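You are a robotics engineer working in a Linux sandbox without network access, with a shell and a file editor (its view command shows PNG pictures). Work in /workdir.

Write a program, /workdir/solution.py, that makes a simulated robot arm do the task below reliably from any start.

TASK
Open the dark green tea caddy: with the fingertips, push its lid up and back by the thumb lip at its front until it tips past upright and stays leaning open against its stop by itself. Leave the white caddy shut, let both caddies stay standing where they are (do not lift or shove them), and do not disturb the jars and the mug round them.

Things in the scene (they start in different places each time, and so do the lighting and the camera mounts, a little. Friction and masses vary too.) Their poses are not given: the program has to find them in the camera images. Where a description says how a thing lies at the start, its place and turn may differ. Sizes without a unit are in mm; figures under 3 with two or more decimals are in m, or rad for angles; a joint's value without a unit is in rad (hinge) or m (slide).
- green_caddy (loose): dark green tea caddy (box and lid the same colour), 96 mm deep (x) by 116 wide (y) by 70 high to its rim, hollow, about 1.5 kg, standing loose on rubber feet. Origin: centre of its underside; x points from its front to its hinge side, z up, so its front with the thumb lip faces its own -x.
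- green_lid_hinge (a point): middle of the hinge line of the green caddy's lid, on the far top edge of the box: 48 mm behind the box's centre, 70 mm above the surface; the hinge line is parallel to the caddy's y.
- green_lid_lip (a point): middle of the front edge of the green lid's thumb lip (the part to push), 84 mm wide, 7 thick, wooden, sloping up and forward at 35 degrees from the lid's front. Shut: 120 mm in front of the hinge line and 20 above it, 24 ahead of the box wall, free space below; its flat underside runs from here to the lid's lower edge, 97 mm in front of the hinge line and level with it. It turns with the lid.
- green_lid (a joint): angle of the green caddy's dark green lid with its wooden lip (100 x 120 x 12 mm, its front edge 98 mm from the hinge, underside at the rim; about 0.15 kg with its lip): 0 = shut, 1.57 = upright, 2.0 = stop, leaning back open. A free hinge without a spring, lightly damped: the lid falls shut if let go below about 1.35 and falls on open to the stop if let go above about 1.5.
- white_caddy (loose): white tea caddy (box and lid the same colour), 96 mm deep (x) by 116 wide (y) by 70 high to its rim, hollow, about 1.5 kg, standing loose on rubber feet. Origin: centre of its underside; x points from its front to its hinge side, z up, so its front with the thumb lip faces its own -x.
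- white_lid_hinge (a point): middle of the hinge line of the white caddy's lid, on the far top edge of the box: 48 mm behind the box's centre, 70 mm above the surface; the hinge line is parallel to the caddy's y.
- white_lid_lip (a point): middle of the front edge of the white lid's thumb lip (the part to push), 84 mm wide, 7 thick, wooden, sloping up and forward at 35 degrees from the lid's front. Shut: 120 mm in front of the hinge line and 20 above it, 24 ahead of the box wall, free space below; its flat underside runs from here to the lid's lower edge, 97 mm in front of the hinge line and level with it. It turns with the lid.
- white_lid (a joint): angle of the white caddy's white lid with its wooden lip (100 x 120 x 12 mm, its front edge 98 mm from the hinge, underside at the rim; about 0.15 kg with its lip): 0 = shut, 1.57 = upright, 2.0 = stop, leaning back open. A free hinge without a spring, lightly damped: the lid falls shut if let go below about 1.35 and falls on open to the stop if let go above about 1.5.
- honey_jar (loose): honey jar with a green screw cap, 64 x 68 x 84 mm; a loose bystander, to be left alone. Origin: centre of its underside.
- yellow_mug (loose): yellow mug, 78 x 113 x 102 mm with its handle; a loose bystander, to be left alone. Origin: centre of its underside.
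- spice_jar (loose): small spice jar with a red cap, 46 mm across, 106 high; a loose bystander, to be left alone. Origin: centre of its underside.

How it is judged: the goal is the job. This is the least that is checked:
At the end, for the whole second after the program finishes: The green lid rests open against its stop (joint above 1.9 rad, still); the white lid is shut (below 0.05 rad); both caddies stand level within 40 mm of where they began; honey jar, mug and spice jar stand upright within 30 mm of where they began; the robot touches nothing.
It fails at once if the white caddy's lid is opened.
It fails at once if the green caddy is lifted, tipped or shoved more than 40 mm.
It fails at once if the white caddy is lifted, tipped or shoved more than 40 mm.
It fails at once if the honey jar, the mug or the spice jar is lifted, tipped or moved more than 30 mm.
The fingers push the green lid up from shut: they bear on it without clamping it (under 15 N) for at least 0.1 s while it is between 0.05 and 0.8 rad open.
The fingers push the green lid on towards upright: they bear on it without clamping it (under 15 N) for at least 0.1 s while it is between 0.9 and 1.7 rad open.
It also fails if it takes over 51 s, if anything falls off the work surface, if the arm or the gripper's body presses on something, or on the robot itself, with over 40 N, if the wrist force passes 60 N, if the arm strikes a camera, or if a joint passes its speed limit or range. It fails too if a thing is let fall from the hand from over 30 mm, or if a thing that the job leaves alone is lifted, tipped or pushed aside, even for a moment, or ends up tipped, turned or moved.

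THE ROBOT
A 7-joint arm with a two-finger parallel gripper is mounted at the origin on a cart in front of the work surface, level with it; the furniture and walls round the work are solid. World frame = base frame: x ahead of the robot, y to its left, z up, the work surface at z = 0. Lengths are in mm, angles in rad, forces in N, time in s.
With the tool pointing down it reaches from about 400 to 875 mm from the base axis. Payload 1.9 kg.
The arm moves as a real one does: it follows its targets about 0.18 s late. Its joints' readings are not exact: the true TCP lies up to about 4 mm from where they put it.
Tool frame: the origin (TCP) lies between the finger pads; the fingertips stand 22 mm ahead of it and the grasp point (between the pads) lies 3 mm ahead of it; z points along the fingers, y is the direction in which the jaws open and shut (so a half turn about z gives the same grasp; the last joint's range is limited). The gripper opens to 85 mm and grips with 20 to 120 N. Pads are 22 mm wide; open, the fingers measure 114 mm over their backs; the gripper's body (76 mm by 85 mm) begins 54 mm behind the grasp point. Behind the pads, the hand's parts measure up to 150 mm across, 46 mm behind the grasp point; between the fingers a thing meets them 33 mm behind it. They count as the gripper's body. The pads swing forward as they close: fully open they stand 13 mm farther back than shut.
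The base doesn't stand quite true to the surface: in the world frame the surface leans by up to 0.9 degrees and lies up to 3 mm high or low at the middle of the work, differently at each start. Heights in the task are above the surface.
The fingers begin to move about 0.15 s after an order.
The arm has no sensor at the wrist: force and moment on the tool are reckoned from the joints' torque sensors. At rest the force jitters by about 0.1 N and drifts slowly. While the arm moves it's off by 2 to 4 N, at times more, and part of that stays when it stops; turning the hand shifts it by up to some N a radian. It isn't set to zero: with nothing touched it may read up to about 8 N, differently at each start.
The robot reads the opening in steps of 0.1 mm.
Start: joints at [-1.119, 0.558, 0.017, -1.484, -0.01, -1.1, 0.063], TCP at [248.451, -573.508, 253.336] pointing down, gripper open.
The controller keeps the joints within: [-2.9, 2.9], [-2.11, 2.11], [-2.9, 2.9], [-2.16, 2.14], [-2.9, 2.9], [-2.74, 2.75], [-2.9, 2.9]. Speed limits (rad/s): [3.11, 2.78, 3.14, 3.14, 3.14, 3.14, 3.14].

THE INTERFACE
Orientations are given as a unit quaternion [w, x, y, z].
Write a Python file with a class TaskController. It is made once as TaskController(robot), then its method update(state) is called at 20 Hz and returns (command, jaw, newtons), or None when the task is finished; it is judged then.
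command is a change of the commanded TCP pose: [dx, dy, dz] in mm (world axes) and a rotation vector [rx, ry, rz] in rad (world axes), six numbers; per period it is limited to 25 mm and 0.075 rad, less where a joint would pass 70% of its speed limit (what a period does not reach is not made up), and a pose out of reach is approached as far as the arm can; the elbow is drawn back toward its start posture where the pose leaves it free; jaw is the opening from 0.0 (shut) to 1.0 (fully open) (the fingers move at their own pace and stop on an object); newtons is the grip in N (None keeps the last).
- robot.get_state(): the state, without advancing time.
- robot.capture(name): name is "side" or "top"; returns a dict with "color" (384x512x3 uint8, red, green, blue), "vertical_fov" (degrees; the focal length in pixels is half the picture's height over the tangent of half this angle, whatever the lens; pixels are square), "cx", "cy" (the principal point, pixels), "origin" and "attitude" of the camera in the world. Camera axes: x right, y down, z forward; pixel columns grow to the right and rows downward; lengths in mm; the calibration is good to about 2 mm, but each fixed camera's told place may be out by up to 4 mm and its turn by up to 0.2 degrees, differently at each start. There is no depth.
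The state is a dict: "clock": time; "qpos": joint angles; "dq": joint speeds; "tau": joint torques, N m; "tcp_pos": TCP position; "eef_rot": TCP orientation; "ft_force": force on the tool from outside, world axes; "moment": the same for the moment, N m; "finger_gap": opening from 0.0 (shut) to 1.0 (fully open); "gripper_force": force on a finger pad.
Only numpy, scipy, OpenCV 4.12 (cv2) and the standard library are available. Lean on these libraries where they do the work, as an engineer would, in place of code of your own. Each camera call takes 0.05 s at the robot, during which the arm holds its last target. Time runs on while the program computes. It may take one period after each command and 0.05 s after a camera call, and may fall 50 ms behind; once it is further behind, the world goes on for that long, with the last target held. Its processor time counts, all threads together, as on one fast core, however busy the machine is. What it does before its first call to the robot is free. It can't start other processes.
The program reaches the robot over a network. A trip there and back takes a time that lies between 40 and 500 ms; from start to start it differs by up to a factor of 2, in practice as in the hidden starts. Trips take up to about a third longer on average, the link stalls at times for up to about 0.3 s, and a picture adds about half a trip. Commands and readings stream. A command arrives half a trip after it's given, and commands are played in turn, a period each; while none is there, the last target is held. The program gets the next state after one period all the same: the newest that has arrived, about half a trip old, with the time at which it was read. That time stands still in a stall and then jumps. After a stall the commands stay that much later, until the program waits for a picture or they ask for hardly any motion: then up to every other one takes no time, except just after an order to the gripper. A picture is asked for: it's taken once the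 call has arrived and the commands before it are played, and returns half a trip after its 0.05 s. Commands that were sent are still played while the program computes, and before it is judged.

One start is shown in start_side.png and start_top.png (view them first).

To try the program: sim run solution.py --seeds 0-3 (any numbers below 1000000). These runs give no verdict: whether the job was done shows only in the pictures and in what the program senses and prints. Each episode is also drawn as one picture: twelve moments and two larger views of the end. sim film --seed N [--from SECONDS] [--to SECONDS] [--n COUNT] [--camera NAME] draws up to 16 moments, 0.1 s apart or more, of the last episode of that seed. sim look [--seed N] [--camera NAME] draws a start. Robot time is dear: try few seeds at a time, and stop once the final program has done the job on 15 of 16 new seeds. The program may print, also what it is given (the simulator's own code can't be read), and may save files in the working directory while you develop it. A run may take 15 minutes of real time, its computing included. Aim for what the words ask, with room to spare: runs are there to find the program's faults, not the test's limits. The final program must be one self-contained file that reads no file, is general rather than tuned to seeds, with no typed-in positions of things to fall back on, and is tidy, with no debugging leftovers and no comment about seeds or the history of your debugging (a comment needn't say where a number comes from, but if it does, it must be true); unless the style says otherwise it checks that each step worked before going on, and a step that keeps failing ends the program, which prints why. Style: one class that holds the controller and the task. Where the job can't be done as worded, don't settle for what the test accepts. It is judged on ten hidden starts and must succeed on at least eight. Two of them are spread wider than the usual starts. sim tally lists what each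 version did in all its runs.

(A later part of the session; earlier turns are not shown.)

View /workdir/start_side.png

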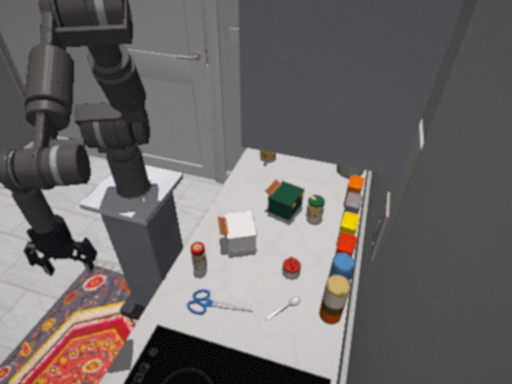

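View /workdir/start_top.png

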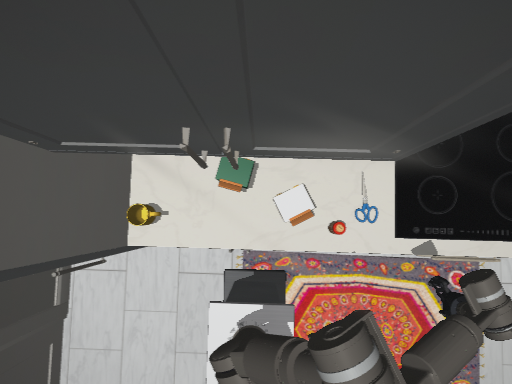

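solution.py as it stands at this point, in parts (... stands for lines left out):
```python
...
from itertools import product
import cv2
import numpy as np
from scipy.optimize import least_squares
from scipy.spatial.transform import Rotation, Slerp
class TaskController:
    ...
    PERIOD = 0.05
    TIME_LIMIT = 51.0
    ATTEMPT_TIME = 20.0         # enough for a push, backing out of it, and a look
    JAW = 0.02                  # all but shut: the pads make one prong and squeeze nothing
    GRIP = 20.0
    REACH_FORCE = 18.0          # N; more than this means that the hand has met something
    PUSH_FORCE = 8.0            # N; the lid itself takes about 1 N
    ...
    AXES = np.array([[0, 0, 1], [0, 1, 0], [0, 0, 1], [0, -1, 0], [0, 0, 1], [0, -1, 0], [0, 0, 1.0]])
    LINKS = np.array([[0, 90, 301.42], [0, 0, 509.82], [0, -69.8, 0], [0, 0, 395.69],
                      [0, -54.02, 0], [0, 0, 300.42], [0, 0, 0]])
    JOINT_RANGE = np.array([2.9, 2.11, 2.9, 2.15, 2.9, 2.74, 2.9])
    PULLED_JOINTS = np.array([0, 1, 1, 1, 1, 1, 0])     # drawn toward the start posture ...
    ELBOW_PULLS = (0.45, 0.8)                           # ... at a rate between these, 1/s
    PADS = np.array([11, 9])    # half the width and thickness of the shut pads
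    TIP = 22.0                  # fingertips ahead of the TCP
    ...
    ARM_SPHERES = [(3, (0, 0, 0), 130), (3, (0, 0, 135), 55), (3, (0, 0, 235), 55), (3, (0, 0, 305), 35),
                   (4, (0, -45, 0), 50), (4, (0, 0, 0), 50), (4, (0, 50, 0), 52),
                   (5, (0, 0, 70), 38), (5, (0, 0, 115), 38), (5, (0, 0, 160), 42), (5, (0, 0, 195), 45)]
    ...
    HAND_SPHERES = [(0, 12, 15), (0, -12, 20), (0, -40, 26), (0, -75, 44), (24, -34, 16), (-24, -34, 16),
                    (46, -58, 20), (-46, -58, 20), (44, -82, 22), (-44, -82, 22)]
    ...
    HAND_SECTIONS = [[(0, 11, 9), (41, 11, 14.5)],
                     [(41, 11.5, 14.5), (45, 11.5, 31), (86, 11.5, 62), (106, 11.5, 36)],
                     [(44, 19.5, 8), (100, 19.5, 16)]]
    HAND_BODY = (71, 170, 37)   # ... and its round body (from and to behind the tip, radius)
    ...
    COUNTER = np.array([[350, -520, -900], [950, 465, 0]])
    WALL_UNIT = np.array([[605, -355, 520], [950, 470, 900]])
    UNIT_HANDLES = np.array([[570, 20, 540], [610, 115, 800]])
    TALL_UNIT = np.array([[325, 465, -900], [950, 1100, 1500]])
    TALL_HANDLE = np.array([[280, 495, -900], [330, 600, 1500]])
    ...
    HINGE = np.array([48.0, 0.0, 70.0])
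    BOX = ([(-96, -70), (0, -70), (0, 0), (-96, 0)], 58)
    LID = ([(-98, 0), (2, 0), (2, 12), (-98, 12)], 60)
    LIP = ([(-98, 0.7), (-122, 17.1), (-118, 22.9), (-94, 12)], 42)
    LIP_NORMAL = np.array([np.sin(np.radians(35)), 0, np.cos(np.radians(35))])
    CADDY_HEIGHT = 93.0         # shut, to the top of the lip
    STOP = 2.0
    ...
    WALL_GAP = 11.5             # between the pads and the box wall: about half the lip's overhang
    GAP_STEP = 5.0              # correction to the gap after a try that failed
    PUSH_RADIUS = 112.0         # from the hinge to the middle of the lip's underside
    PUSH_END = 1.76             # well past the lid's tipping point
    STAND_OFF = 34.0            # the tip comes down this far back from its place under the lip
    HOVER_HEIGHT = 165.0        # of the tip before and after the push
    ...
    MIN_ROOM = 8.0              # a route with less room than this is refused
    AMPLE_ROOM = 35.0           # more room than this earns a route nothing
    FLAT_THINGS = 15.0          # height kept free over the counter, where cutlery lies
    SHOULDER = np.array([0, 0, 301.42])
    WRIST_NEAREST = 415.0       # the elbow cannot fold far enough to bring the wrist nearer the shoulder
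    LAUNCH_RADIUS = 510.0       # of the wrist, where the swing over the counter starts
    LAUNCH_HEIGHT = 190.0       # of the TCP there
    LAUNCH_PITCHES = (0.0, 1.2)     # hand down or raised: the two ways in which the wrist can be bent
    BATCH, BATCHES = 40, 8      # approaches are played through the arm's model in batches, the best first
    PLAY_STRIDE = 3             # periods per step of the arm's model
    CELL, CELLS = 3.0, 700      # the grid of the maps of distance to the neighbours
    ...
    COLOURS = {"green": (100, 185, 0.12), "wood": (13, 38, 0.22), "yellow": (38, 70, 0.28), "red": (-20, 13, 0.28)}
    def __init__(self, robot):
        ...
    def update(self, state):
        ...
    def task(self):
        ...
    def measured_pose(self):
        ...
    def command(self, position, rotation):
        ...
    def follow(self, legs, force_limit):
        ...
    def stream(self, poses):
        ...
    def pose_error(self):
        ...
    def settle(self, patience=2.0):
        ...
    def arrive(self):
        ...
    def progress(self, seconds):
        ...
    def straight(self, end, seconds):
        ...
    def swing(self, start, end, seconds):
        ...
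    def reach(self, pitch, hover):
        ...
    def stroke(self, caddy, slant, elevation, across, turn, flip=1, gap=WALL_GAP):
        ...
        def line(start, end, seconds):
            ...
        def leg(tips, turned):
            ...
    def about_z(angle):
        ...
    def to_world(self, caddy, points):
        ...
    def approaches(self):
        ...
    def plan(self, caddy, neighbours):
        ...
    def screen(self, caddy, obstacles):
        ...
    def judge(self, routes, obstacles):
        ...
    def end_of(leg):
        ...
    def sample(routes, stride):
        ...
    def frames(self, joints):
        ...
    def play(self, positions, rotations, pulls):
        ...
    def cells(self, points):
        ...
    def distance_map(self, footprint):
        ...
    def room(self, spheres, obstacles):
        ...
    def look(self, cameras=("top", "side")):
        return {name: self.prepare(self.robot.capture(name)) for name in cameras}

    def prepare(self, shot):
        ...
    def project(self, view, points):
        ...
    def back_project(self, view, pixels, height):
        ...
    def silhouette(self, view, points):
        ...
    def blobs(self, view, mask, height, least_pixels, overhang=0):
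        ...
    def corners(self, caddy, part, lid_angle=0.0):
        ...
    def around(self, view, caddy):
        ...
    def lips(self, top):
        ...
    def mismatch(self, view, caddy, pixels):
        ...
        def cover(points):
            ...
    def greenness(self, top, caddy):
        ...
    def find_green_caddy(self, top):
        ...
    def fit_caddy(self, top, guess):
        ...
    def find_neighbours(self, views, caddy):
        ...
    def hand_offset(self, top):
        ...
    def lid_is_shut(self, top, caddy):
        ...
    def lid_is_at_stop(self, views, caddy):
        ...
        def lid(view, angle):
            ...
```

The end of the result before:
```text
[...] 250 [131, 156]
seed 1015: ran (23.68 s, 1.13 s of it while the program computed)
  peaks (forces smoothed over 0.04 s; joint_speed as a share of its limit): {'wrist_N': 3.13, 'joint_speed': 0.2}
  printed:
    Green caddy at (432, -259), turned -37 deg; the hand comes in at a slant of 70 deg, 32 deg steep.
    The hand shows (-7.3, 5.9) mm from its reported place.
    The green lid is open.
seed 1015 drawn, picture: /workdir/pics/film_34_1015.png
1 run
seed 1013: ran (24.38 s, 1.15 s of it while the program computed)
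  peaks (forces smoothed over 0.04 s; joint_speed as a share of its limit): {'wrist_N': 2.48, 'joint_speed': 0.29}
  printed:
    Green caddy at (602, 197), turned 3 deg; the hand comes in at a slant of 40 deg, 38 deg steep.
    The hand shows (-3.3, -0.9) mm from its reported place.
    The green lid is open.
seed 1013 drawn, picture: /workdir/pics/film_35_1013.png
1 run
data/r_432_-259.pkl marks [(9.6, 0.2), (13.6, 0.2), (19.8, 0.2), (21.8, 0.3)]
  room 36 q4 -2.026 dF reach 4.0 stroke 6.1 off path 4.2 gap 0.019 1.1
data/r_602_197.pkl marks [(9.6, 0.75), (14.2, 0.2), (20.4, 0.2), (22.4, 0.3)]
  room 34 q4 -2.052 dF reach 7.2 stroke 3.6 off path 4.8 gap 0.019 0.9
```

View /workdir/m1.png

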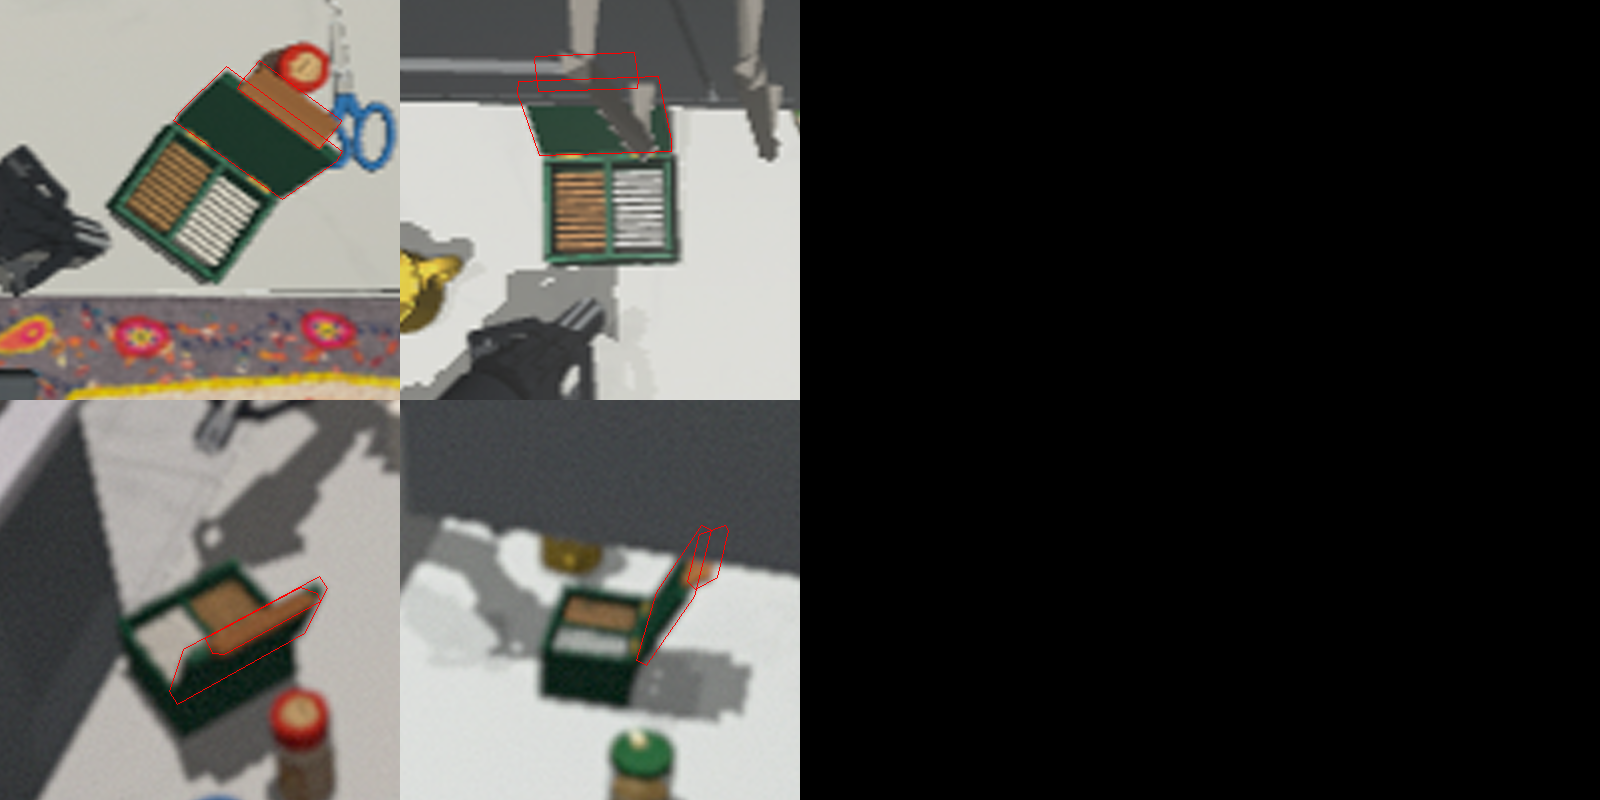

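```bash
cd /workdir; python - <<'E'
s=open('solution.py').read()
a='''        return {name: self.prepare(self.robot.capture(name)) for name in cameras}'''
assert a in s
s=s.replace(a,'''        shots = {name: self.robot.capture(name) for name in cameras}
        self.state = self.robot.get_state()
        return {name: self.prepare(shot) for name, shot in shots.items()}''')
open('solution.py','w').write(s)
E
for r in 2000-2003 2004-2007; do sim run solution.py --seeds $r --film | grep -v drawn; done
```

```text
seed 2000: ran (23.77 s, 1.18 s of it while the program computed)
  peaks (forces smoothed over 0.04 s; joint_speed as a share of its limit): {'wrist_N': 2.68, 'joint_speed': 0.12}
  printed:
    Green caddy at (487, -169), turned -14 deg; the hand comes in at a slant of -60 deg, 20 deg steep.
    The hand shows (-0.7, 3.4) mm from its reported place.
    The green lid is open.
seed 2001: ran (24.07 s, 1.06 s of it while the program computed)
  peaks (forces smoothed over 0.04 s; joint_speed as a share of its limit): {'wrist_N': 1.26, 'joint_speed': 0.13}
  printed:
    Green caddy at (533, -121), turned 27 deg; the hand comes in at a slant of -20 deg, 26 deg steep.
    The hand shows (-2.4, 4.2) mm from its reported place.
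    The green lid is open.
seed 2002: ran (23.66 s, 1.19 s of it while the program computed)
  peaks (forces smoothed over 0.04 s; joint_speed as a share of its limit): {'wrist_N': 2.53, 'joint_speed': 0.15}
  printed:
    Green caddy at (601, -160), turned -6 deg; the hand comes in at a slant of -45 deg, 32 deg steep.
    The hand shows (-1.7, 3.3) mm from its reported place.
    The green lid is open.
seed 2003: ran (23.4 s, 0.85 s of it while the program computed)
  peaks (forces smoothed over 0.04 s; joint_speed as a share of its limit): {'wrist_N': 1.45, 'joint_speed': 0.14}
  printed:
    Green caddy at (519, -174), turned 3 deg; the hand comes in at a slant of -40 deg, 20 deg steep.
    The hand shows (-5.8, -1.6) mm from its reported place.
    The green lid is open.
4 run
seed 2004: ran (24.11 s, 1.23 s of it while the program computed)
  peaks (forces smoothed over 0.04 s; joint_speed as a share of its limit): {'wrist_N': 1.85, 'joint_speed': 0.49}
  printed:
    Green caddy at (611, -238), turned -1 deg; the hand comes in at a slant of 65 deg, 26 deg steep.
    The hand shows (-4.3, 3.2) mm from its reported place.
    The green lid is open.
seed 2005: ran (23.52 s, 1.17 s of it while the program computed)
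  peaks (forces smoothed over 0.04 s; joint_speed as a share of its limit): {'wrist_N': 1.46, 'joint_speed': 0.22}
  printed:
    Green caddy at (565, 277), turned 26 deg; the hand comes in at a slant of -50 deg, 38 deg steep.
    The hand shows (-0.8, 0.8) mm from its reported place.
    The green lid is open.
seed 2006: ran (24.31 s, 1.18 s of it while the program computed)
  peaks (forces smoothed over 0.04 s; joint_speed as a share of its limit): {'wrist_N': 1.99, 'joint_speed': 0.27}
  printed:
    Green caddy at (477, 262), turned 1 deg; the hand comes in at a slant of 40 deg, 50 deg steep.
    The hand shows (3.2, -0.8) mm from its reported place.
    The green lid is open.
seed 2007: ran (24.28 s, 1.17 s of it while the program computed)
  peaks (forces smoothed over 0.04 s; joint_speed as a share of its limit): {'wrist_N': 1.8, 'joint_speed': 0.12}
  printed:
    Green caddy at (457, -209), turned -5 deg; the hand comes in at a slant of -50 deg, 20 deg steep.
    The hand shows (0.8, 1.6) mm from its reported place.
    The green lid is open.
4 run
```

```bash
cd /workdir; for r in 2008-2011 2012-2015; do sim run solution.py --seeds $r --film | grep -v drawn; done; sim tally | tail -4; python - <<'E'
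import cv2,glob,numpy as np
for k,rng in enumerate((range(2000,2008),range(2008,2016))):
    o=[]
    for s in rng:
        im=cv2.imread(glob.glob('pics/film_*_%d.png'%s)[0])[-450:]
        a=np.hstack([im[150:330,130:490],im[140:320,780:1030]]);a=cv2.resize(a,None,fx=1.5,fy=1.5,interpolation=cv2.INTER_CUBIC);cv2.putText(a,str(s),(3,18),0,.7,(0,255,255),2);o.append(a)
    cv2.imwrite('m%d.png'%(k+1),np.vstack([np.hstack(o[i:i+2]) for i in range(0,8,2)]))
E
sed -n 1,135p solution.py; grep -n -i 'dbg\|seed\|pickle' solution.py
```

View /workdir/m1.png

View /workdir/m2.png

```text
seed 2008: ran (24.52 s, 1.19 s of it while the program computed)
  peaks (forces smoothed over 0.04 s; joint_speed as a share of its limit): {'wrist_N': 1.49, 'joint_speed': 0.49}
  printed:
    Green caddy at (598, -67), turned 4 deg; the hand comes in at a slant of -75 deg, 32 deg steep.
    The hand shows (-4.2, -3.2) mm from its reported place.
    The green lid is open.
seed 2009: ran (24.1 s, 1.21 s of it while the program computed)
  peaks (forces smoothed over 0.04 s; joint_speed as a share of its limit): {'wrist_N': 1.34, 'joint_speed': 0.36}
  printed:
    Green caddy at (476, 317), turned 2 deg; the hand comes in at a slant of 20 deg, 20 deg steep.
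    The hand shows (-4.0, 1.5) mm from its reported place.
    The green lid is open.
seed 2010: ran (23.92 s, 1.23 s of it while the program computed)
  peaks (forces smoothed over 0.04 s; joint_speed as a share of its limit): {'wrist_N': 2.52, 'joint_speed': 0.13}
  printed:
    Green caddy at (526, 240), turned 9 deg; the hand comes in at a slant of -80 deg, 32 deg steep.
    The hand shows (-5.7, 2.3) mm from its reported place.
    The green lid is open.
seed 2011: ran (23.99 s, 1.22 s of it while the program computed)
  peaks (forces smoothed over 0.04 s; joint_speed as a share of its limit): {'wrist_N': 2.06, 'joint_speed': 0.14}
  printed:
    Green caddy at (610, -166), turned -7 deg; the hand comes in at a slant of -40 deg, 38 deg steep.
    The hand shows (-2.5, 0.0) mm from its reported place.
    The green lid is open.
4 run
seed 2012: ran (23.92 s, 1.15 s of it while the program computed)
  peaks (forces smoothed over 0.04 s; joint_speed as a share of its limit): {'wrist_N': 2.38, 'joint_speed': 0.29}
  printed:
    Green caddy at (529, 164), turned -1 deg; the hand comes in at a slant of 50 deg, 26 deg steep.
    The hand shows (-5.8, -1.6) mm from its reported place.
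    The green lid is open.
seed 2013: ran (23.62 s, 1.18 s of it while the program computed)
  peaks (forces smoothed over 0.04 s; joint_speed as a share of its limit): {'wrist_N': 1.14, 'joint_speed': 0.13}
  printed:
    Green caddy at (483, -223), turned 17 deg; the hand comes in at a slant of -20 deg, 20 deg steep.
    The hand shows (-0.8, -2.5) mm from its reported place.
    The green lid is open.
seed 2014: ran (23.93 s, 1.16 s of it while the program computed)
  peaks (forces smoothed over 0.04 s; joint_speed as a share of its limit): {'wrist_N': 1.78, 'joint_speed': 0.21}
  printed:
    Green caddy at (578, 241), turned 18 deg; the hand comes in at a slant of -60 deg, 38 deg steep.
    The hand shows (-3.1, -6.8) mm from its reported place.
    The green lid is open.
seed 2015: ran (23.82 s, 1.16 s of it while the program computed)
  peaks (forces smoothed over 0.04 s; joint_speed as a share of its limit): {'wrist_N': 0.93, 'joint_speed': 0.23}
  printed:
    Green caddy at (523, -97), turned 41 deg; the hand comes in at a slant of -20 deg, 32 deg steep.
    The hand shows (1.6, 0.0) mm from its reported place.
    The green lid is open.
4 run
version 8, solution.py: 16 runs, on seeds 1000-1015; peak wrist force 23 N, highest fall 0 mm, largest shift of a thing to be left alone 6 mm
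version 9, dev.py: 1 runs, on seeds 1015; peak wrist force 23 N, highest fall 0 mm, largest shift of a thing to be left alone 6 mm
version 10, dev.py: 2 runs, on seeds 1013,1015; peak wrist force 3 N, highest fall 0 mm, largest shift of a thing to be left alone 0 mm
version 11, solution.py as it stands: 16 runs, on seeds 2000-2015; peak wrist force 3 N, highest fall 0 mm, largest shift of a thing to be left alone 0 mm
"""Open the green tea caddy by pushing its thumb lip up and over with the shut fingertips.

The arm cannot fold far enough to point straight at a near lip, so the hand comes in low and at a
slant. The program finds the caddy and its neighbours in the pictures, plays many slants through a
model of the arm and takes the one with most room. Hovering by the lip, it finds its own hand in the
top picture to cancel the calibration errors; then it pushes, and looks whether the lid has stayed open.
Lengths are in mm, angles in rad. A caddy's pose is (x, y, yaw).
"""
from itertools import product

import cv2
import numpy as np
from scipy.optimize import least_squares
from scipy.spatial.transform import Rotation, Slerp


class TaskController:
    """Runs the task as a generator of commands. A step that fails for good raises RuntimeError with the reason."""

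    PERIOD = 0.05
    TIME_LIMIT = 51.0
    ATTEMPT_TIME = 20.0         # enough for a push, backing out of it, and a look
    JAW = 0.02                  # all but shut: the pads make one prong and squeeze nothing
    GRIP = 20.0
    REACH_FORCE = 18.0          # N; more than this means that the hand has met something
    PUSH_FORCE = 8.0            # N; the lid itself takes about 1 N

    # The arm: each joint's axis, and the link that follows it in that joint's frame.
    AXES = np.array([[0, 0, 1], [0, 1, 0], [0, 0, 1], [0, -1, 0], [0, 0, 1], [0, -1, 0], [0, 0, 1.0]])
    LINKS = np.array([[0, 90, 301.42], [0, 0, 509.82], [0, -69.8, 0], [0, 0, 395.69],
                      [0, -54.02, 0], [0, 0, 300.42], [0, 0, 0]])
    JOINT_RANGE = np.array([2.9, 2.11, 2.9, 2.15, 2.9, 2.74, 2.9])
    PULLED_JOINTS = np.array([0, 1, 1, 1, 1, 1, 0])     # drawn toward the start posture ...
    ELBOW_PULLS = (0.45, 0.8)                           # ... at a rate between these, 1/s
    PADS = np.array([11, 9])    # half the width and thickness of the shut pads
    TIP = 22.0                  # fingertips ahead of the TCP
    # Spheres round the arm (joint index, centre in that joint's frame, radius) ...
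    ARM_SPHERES = [(3, (0, 0, 0), 130), (3, (0, 0, 135), 55), (3, (0, 0, 235), 55), (3, (0, 0, 305), 35),
                   (4, (0, -45, 0), 50), (4, (0, 0, 0), 50), (4, (0, 50, 0), 52),
                   (5, (0, 0, 70), 38), (5, (0, 0, 115), 38), (5, (0, 0, 160), 42), (5, (0, 0, 195), 45)]
    # ... and round the shut hand (across the jaws, along the fingers, radius), in the tool frame.
    HAND_SPHERES = [(0, 12, 15), (0, -12, 20), (0, -40, 26), (0, -75, 44), (24, -34, 16), (-24, -34, 16),
                    (46, -58, 20), (-46, -58, 20), (44, -82, 22), (-44, -82, 22)]
    # The shut hand's outline: pads, outer and inner links as sections (behind the tip, half width, half spread) ...
    HAND_SECTIONS = [[(0, 11, 9), (41, 11, 14.5)],
                     [(41, 11.5, 14.5), (45, 11.5, 31), (86, 11.5, 62), (106, 11.5, 36)],
                     [(44, 19.5, 8), (100, 19.5, 16)]]
    HAND_BODY = (71, 170, 37)   # ... and its round body (from and to behind the tip, radius)

    # Fixed furniture, as (low corner, high corner).
    COUNTER = np.array([[350, -520, -900], [950, 465, 0]])
    WALL_UNIT = np.array([[605, -355, 520], [950, 470, 900]])
    UNIT_HANDLES = np.array([[570, 20, 540], [610, 115, 800]])
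    TALL_UNIT = np.array([[325, 465, -900], [950, 1100, 1500]])
    TALL_HANDLE = np.array([[280, 495, -900], [330, 600, 1500]])

    # The caddy in side view (x, z from the hinge line), with the half width of each part.
    HINGE = np.array([48.0, 0.0, 70.0])
    BOX = ([(-96, -70), (0, -70), (0, 0), (-96, 0)], 58)
    LID = ([(-98, 0), (2, 0), (2, 12), (-98, 12)], 60)
    LIP = ([(-98, 0.7), (-122, 17.1), (-118, 22.9), (-94, 12)], 42)
    LIP_NORMAL = np.array([np.sin(np.radians(35)), 0, np.cos(np.radians(35))])
    CADDY_HEIGHT = 93.0         # shut, to the top of the lip
    STOP = 2.0

    # The push.
    WALL_GAP = 11.5             # between the pads and the box wall: about half the lip's overhang
    GAP_STEP = 5.0              # correction to the gap after a try that failed
    PUSH_RADIUS = 112.0         # from the hinge to the middle of the lip's underside
    PUSH_END = 1.76             # well past the lid's tipping point
    STAND_OFF = 34.0            # the tip comes down this far back from its place under the lip
    HOVER_HEIGHT = 165.0        # of the tip before and after the push

    # Planning.
    MIN_ROOM = 8.0              # a route with less room than this is refused
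    AMPLE_ROOM = 35.0           # more room than this earns a route nothing
    FLAT_THINGS = 15.0          # height kept free over the counter, where cutlery lies
    SHOULDER = np.array([0, 0, 301.42])
    WRIST_NEAREST = 415.0       # the elbow cannot fold far enough to bring the wrist nearer the shoulder
    LAUNCH_RADIUS = 510.0       # of the wrist, where the swing over the counter starts
    LAUNCH_HEIGHT = 190.0       # of the TCP there
    LAUNCH_PITCHES = (0.0, 1.2)     # hand down or raised: the two ways in which the wrist can be bent
    BATCH, BATCHES = 40, 8      # approaches are played through the arm's model in batches, the best first
    PLAY_STRIDE = 3             # periods per step of the arm's model
    CELL, CELLS = 3.0, 700      # the grid of the maps of distance to the neighbours

    # Colours as (hue from, hue to, least saturation), hue in degrees.
    COLOURS = {"green": (100, 185, 0.12), "wood": (13, 38, 0.22), "yellow": (38, 70, 0.28), "red": (-20, 13, 0.28)}

    def __init__(self, robot):
        self.robot = robot
        self.state = robot.get_state()
        self.posture = np.array(self.state["qpos"])
        self.position, self.rotation = self.measured_pose()     # the commanded pose
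        self.script = self.task()

    def update(self, state):
        self.state = state
        try:
            return next(self.script), self.JAW, self.GRIP
        except StopIteration:
            return None
        except RuntimeError as failure:
            print(f"Giving up: {failure}")
            return None

    # ---------------------------------------------------------------- the task

    def task(self):
        views = self.look()
        caddy = self.find_green_caddy(views["top"])
        approach, reach = self.plan(caddy, self.find_neighbours(views, caddy))
        yaw, slant, elevation = np.degrees([caddy[2], *approach[:2]])
        print(f"Green caddy at ({caddy[0]:.0f}, {caddy[1]:.0f}), turned {yaw:.0f} deg; "
              f"the hand comes in at a slant of {slant:.0f} deg, {elevation:.0f} deg steep.")
        if (yield from self.follow([reach], self.REACH_FORCE)) is not None:
            raise RuntimeError("the way to the caddy is blocked")

        views, gap = self.look(["top"]), self.WALL_GAP
        while self.state["clock"] < self.TIME_LIMIT - self.ATTEMPT_TIME:
            stroke = self.stroke(caddy - [*self.hand_offset(views["top"]), 0], *approach, gap)
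            yield from self.stream(self.straight(self.end_of(stroke[-1]), 0.6))
            blocked_at = yield from self.follow(stroke, self.PUSH_FORCE)
            # Should another try be needed, the tip has either met the box or missed the lip.
            met_box = blocked_at is not None and blocked_at[2] < self.CADDY_HEIGHT
            gap += self.GAP_STEP if met_box else -self.GAP_STEP

            views = self.look()
            if self.lid_is_shut(views["top"], caddy):
                print("The lid is still shut.")
                planned, caddy = caddy, self.fit_caddy(views["top"], caddy)
                if np.linalg.norm(caddy[:2] - planned[:2]) > self.MIN_ROOM:
                    raise RuntimeError("the caddy has moved too far for the planned stroke")
            elif self.lid_is_at_stop(views, caddy):
                print("The green lid is open.")
```

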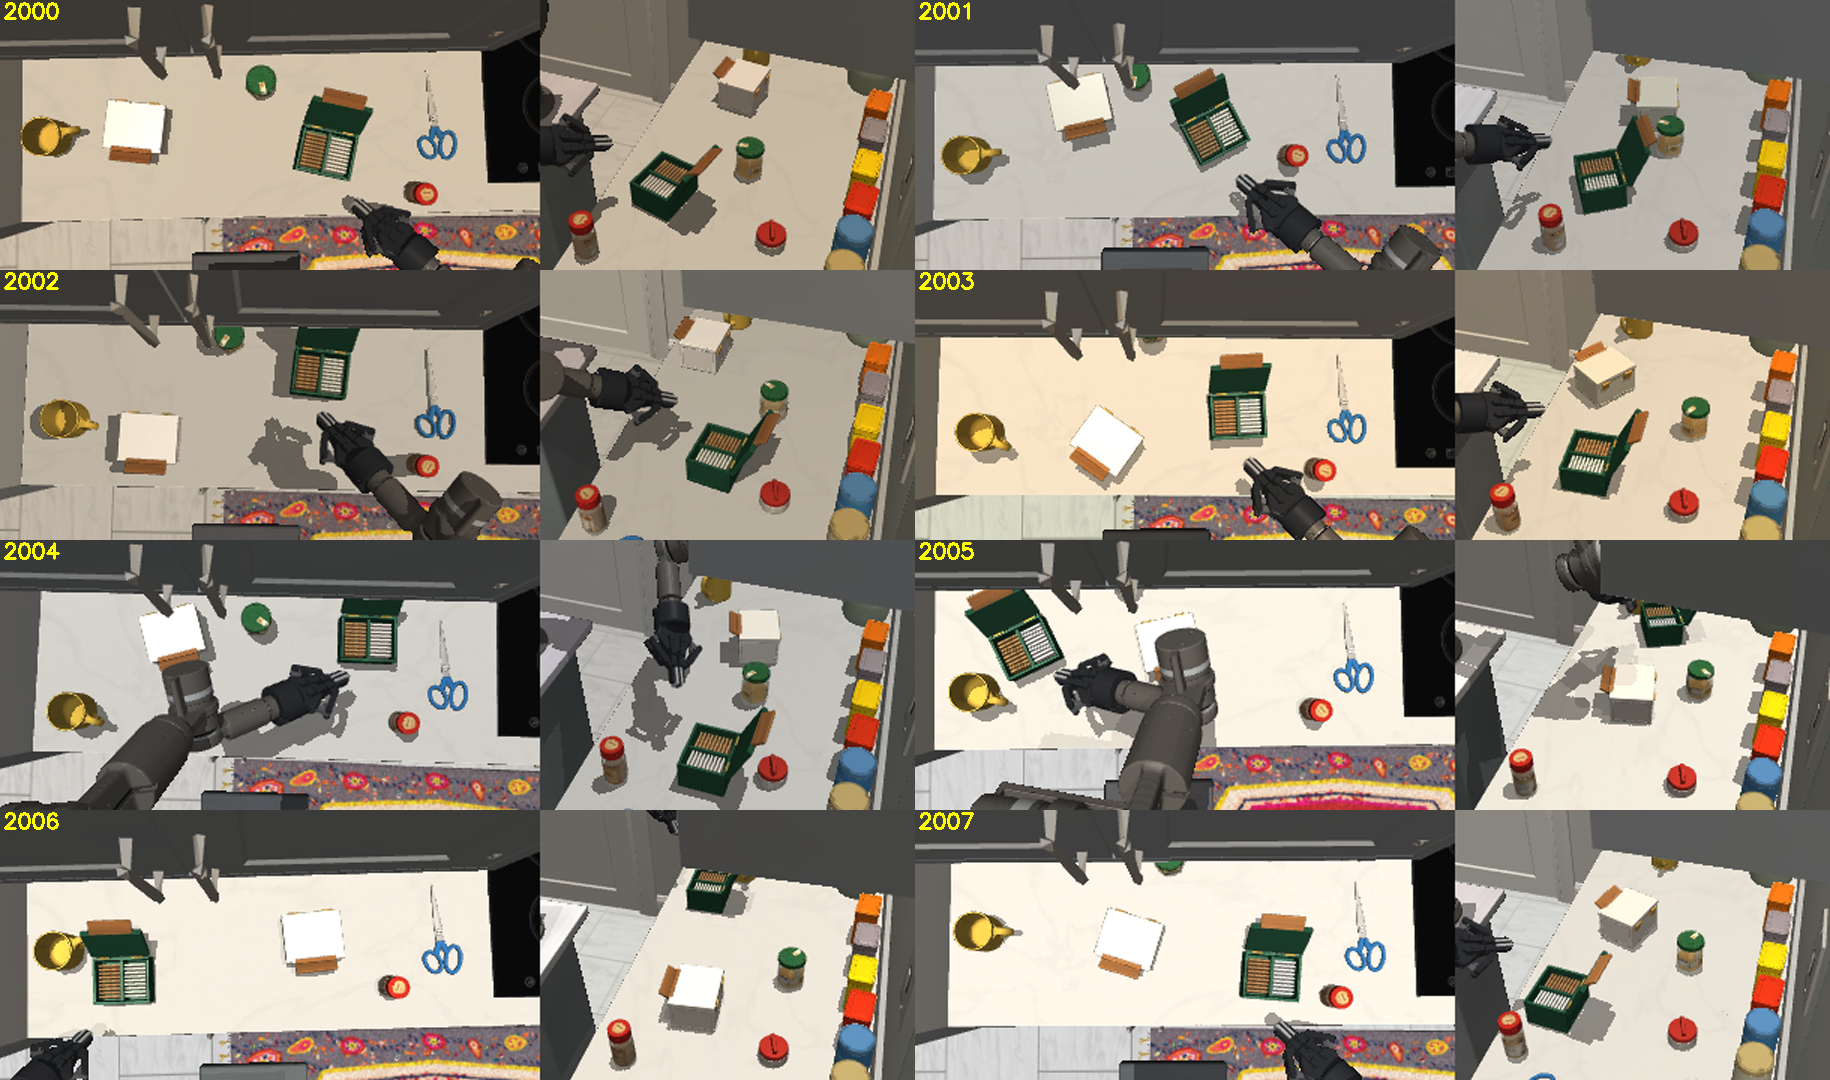

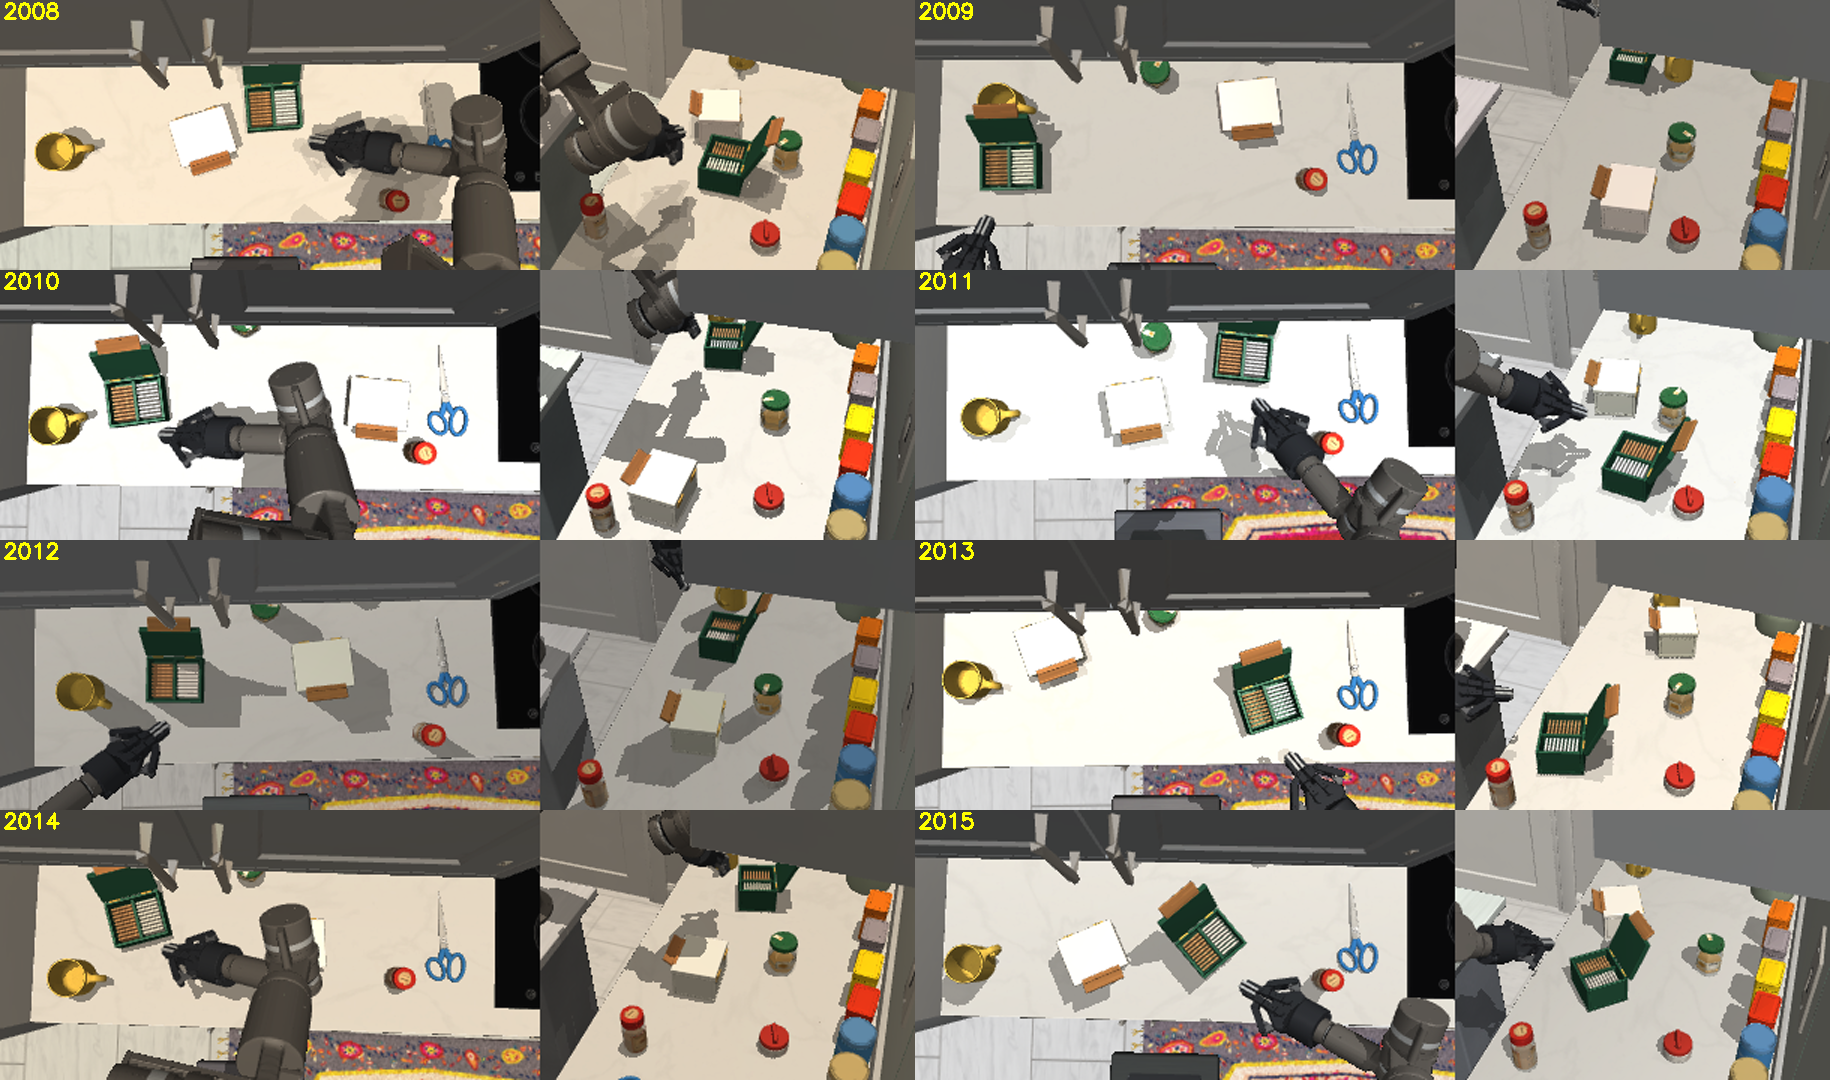

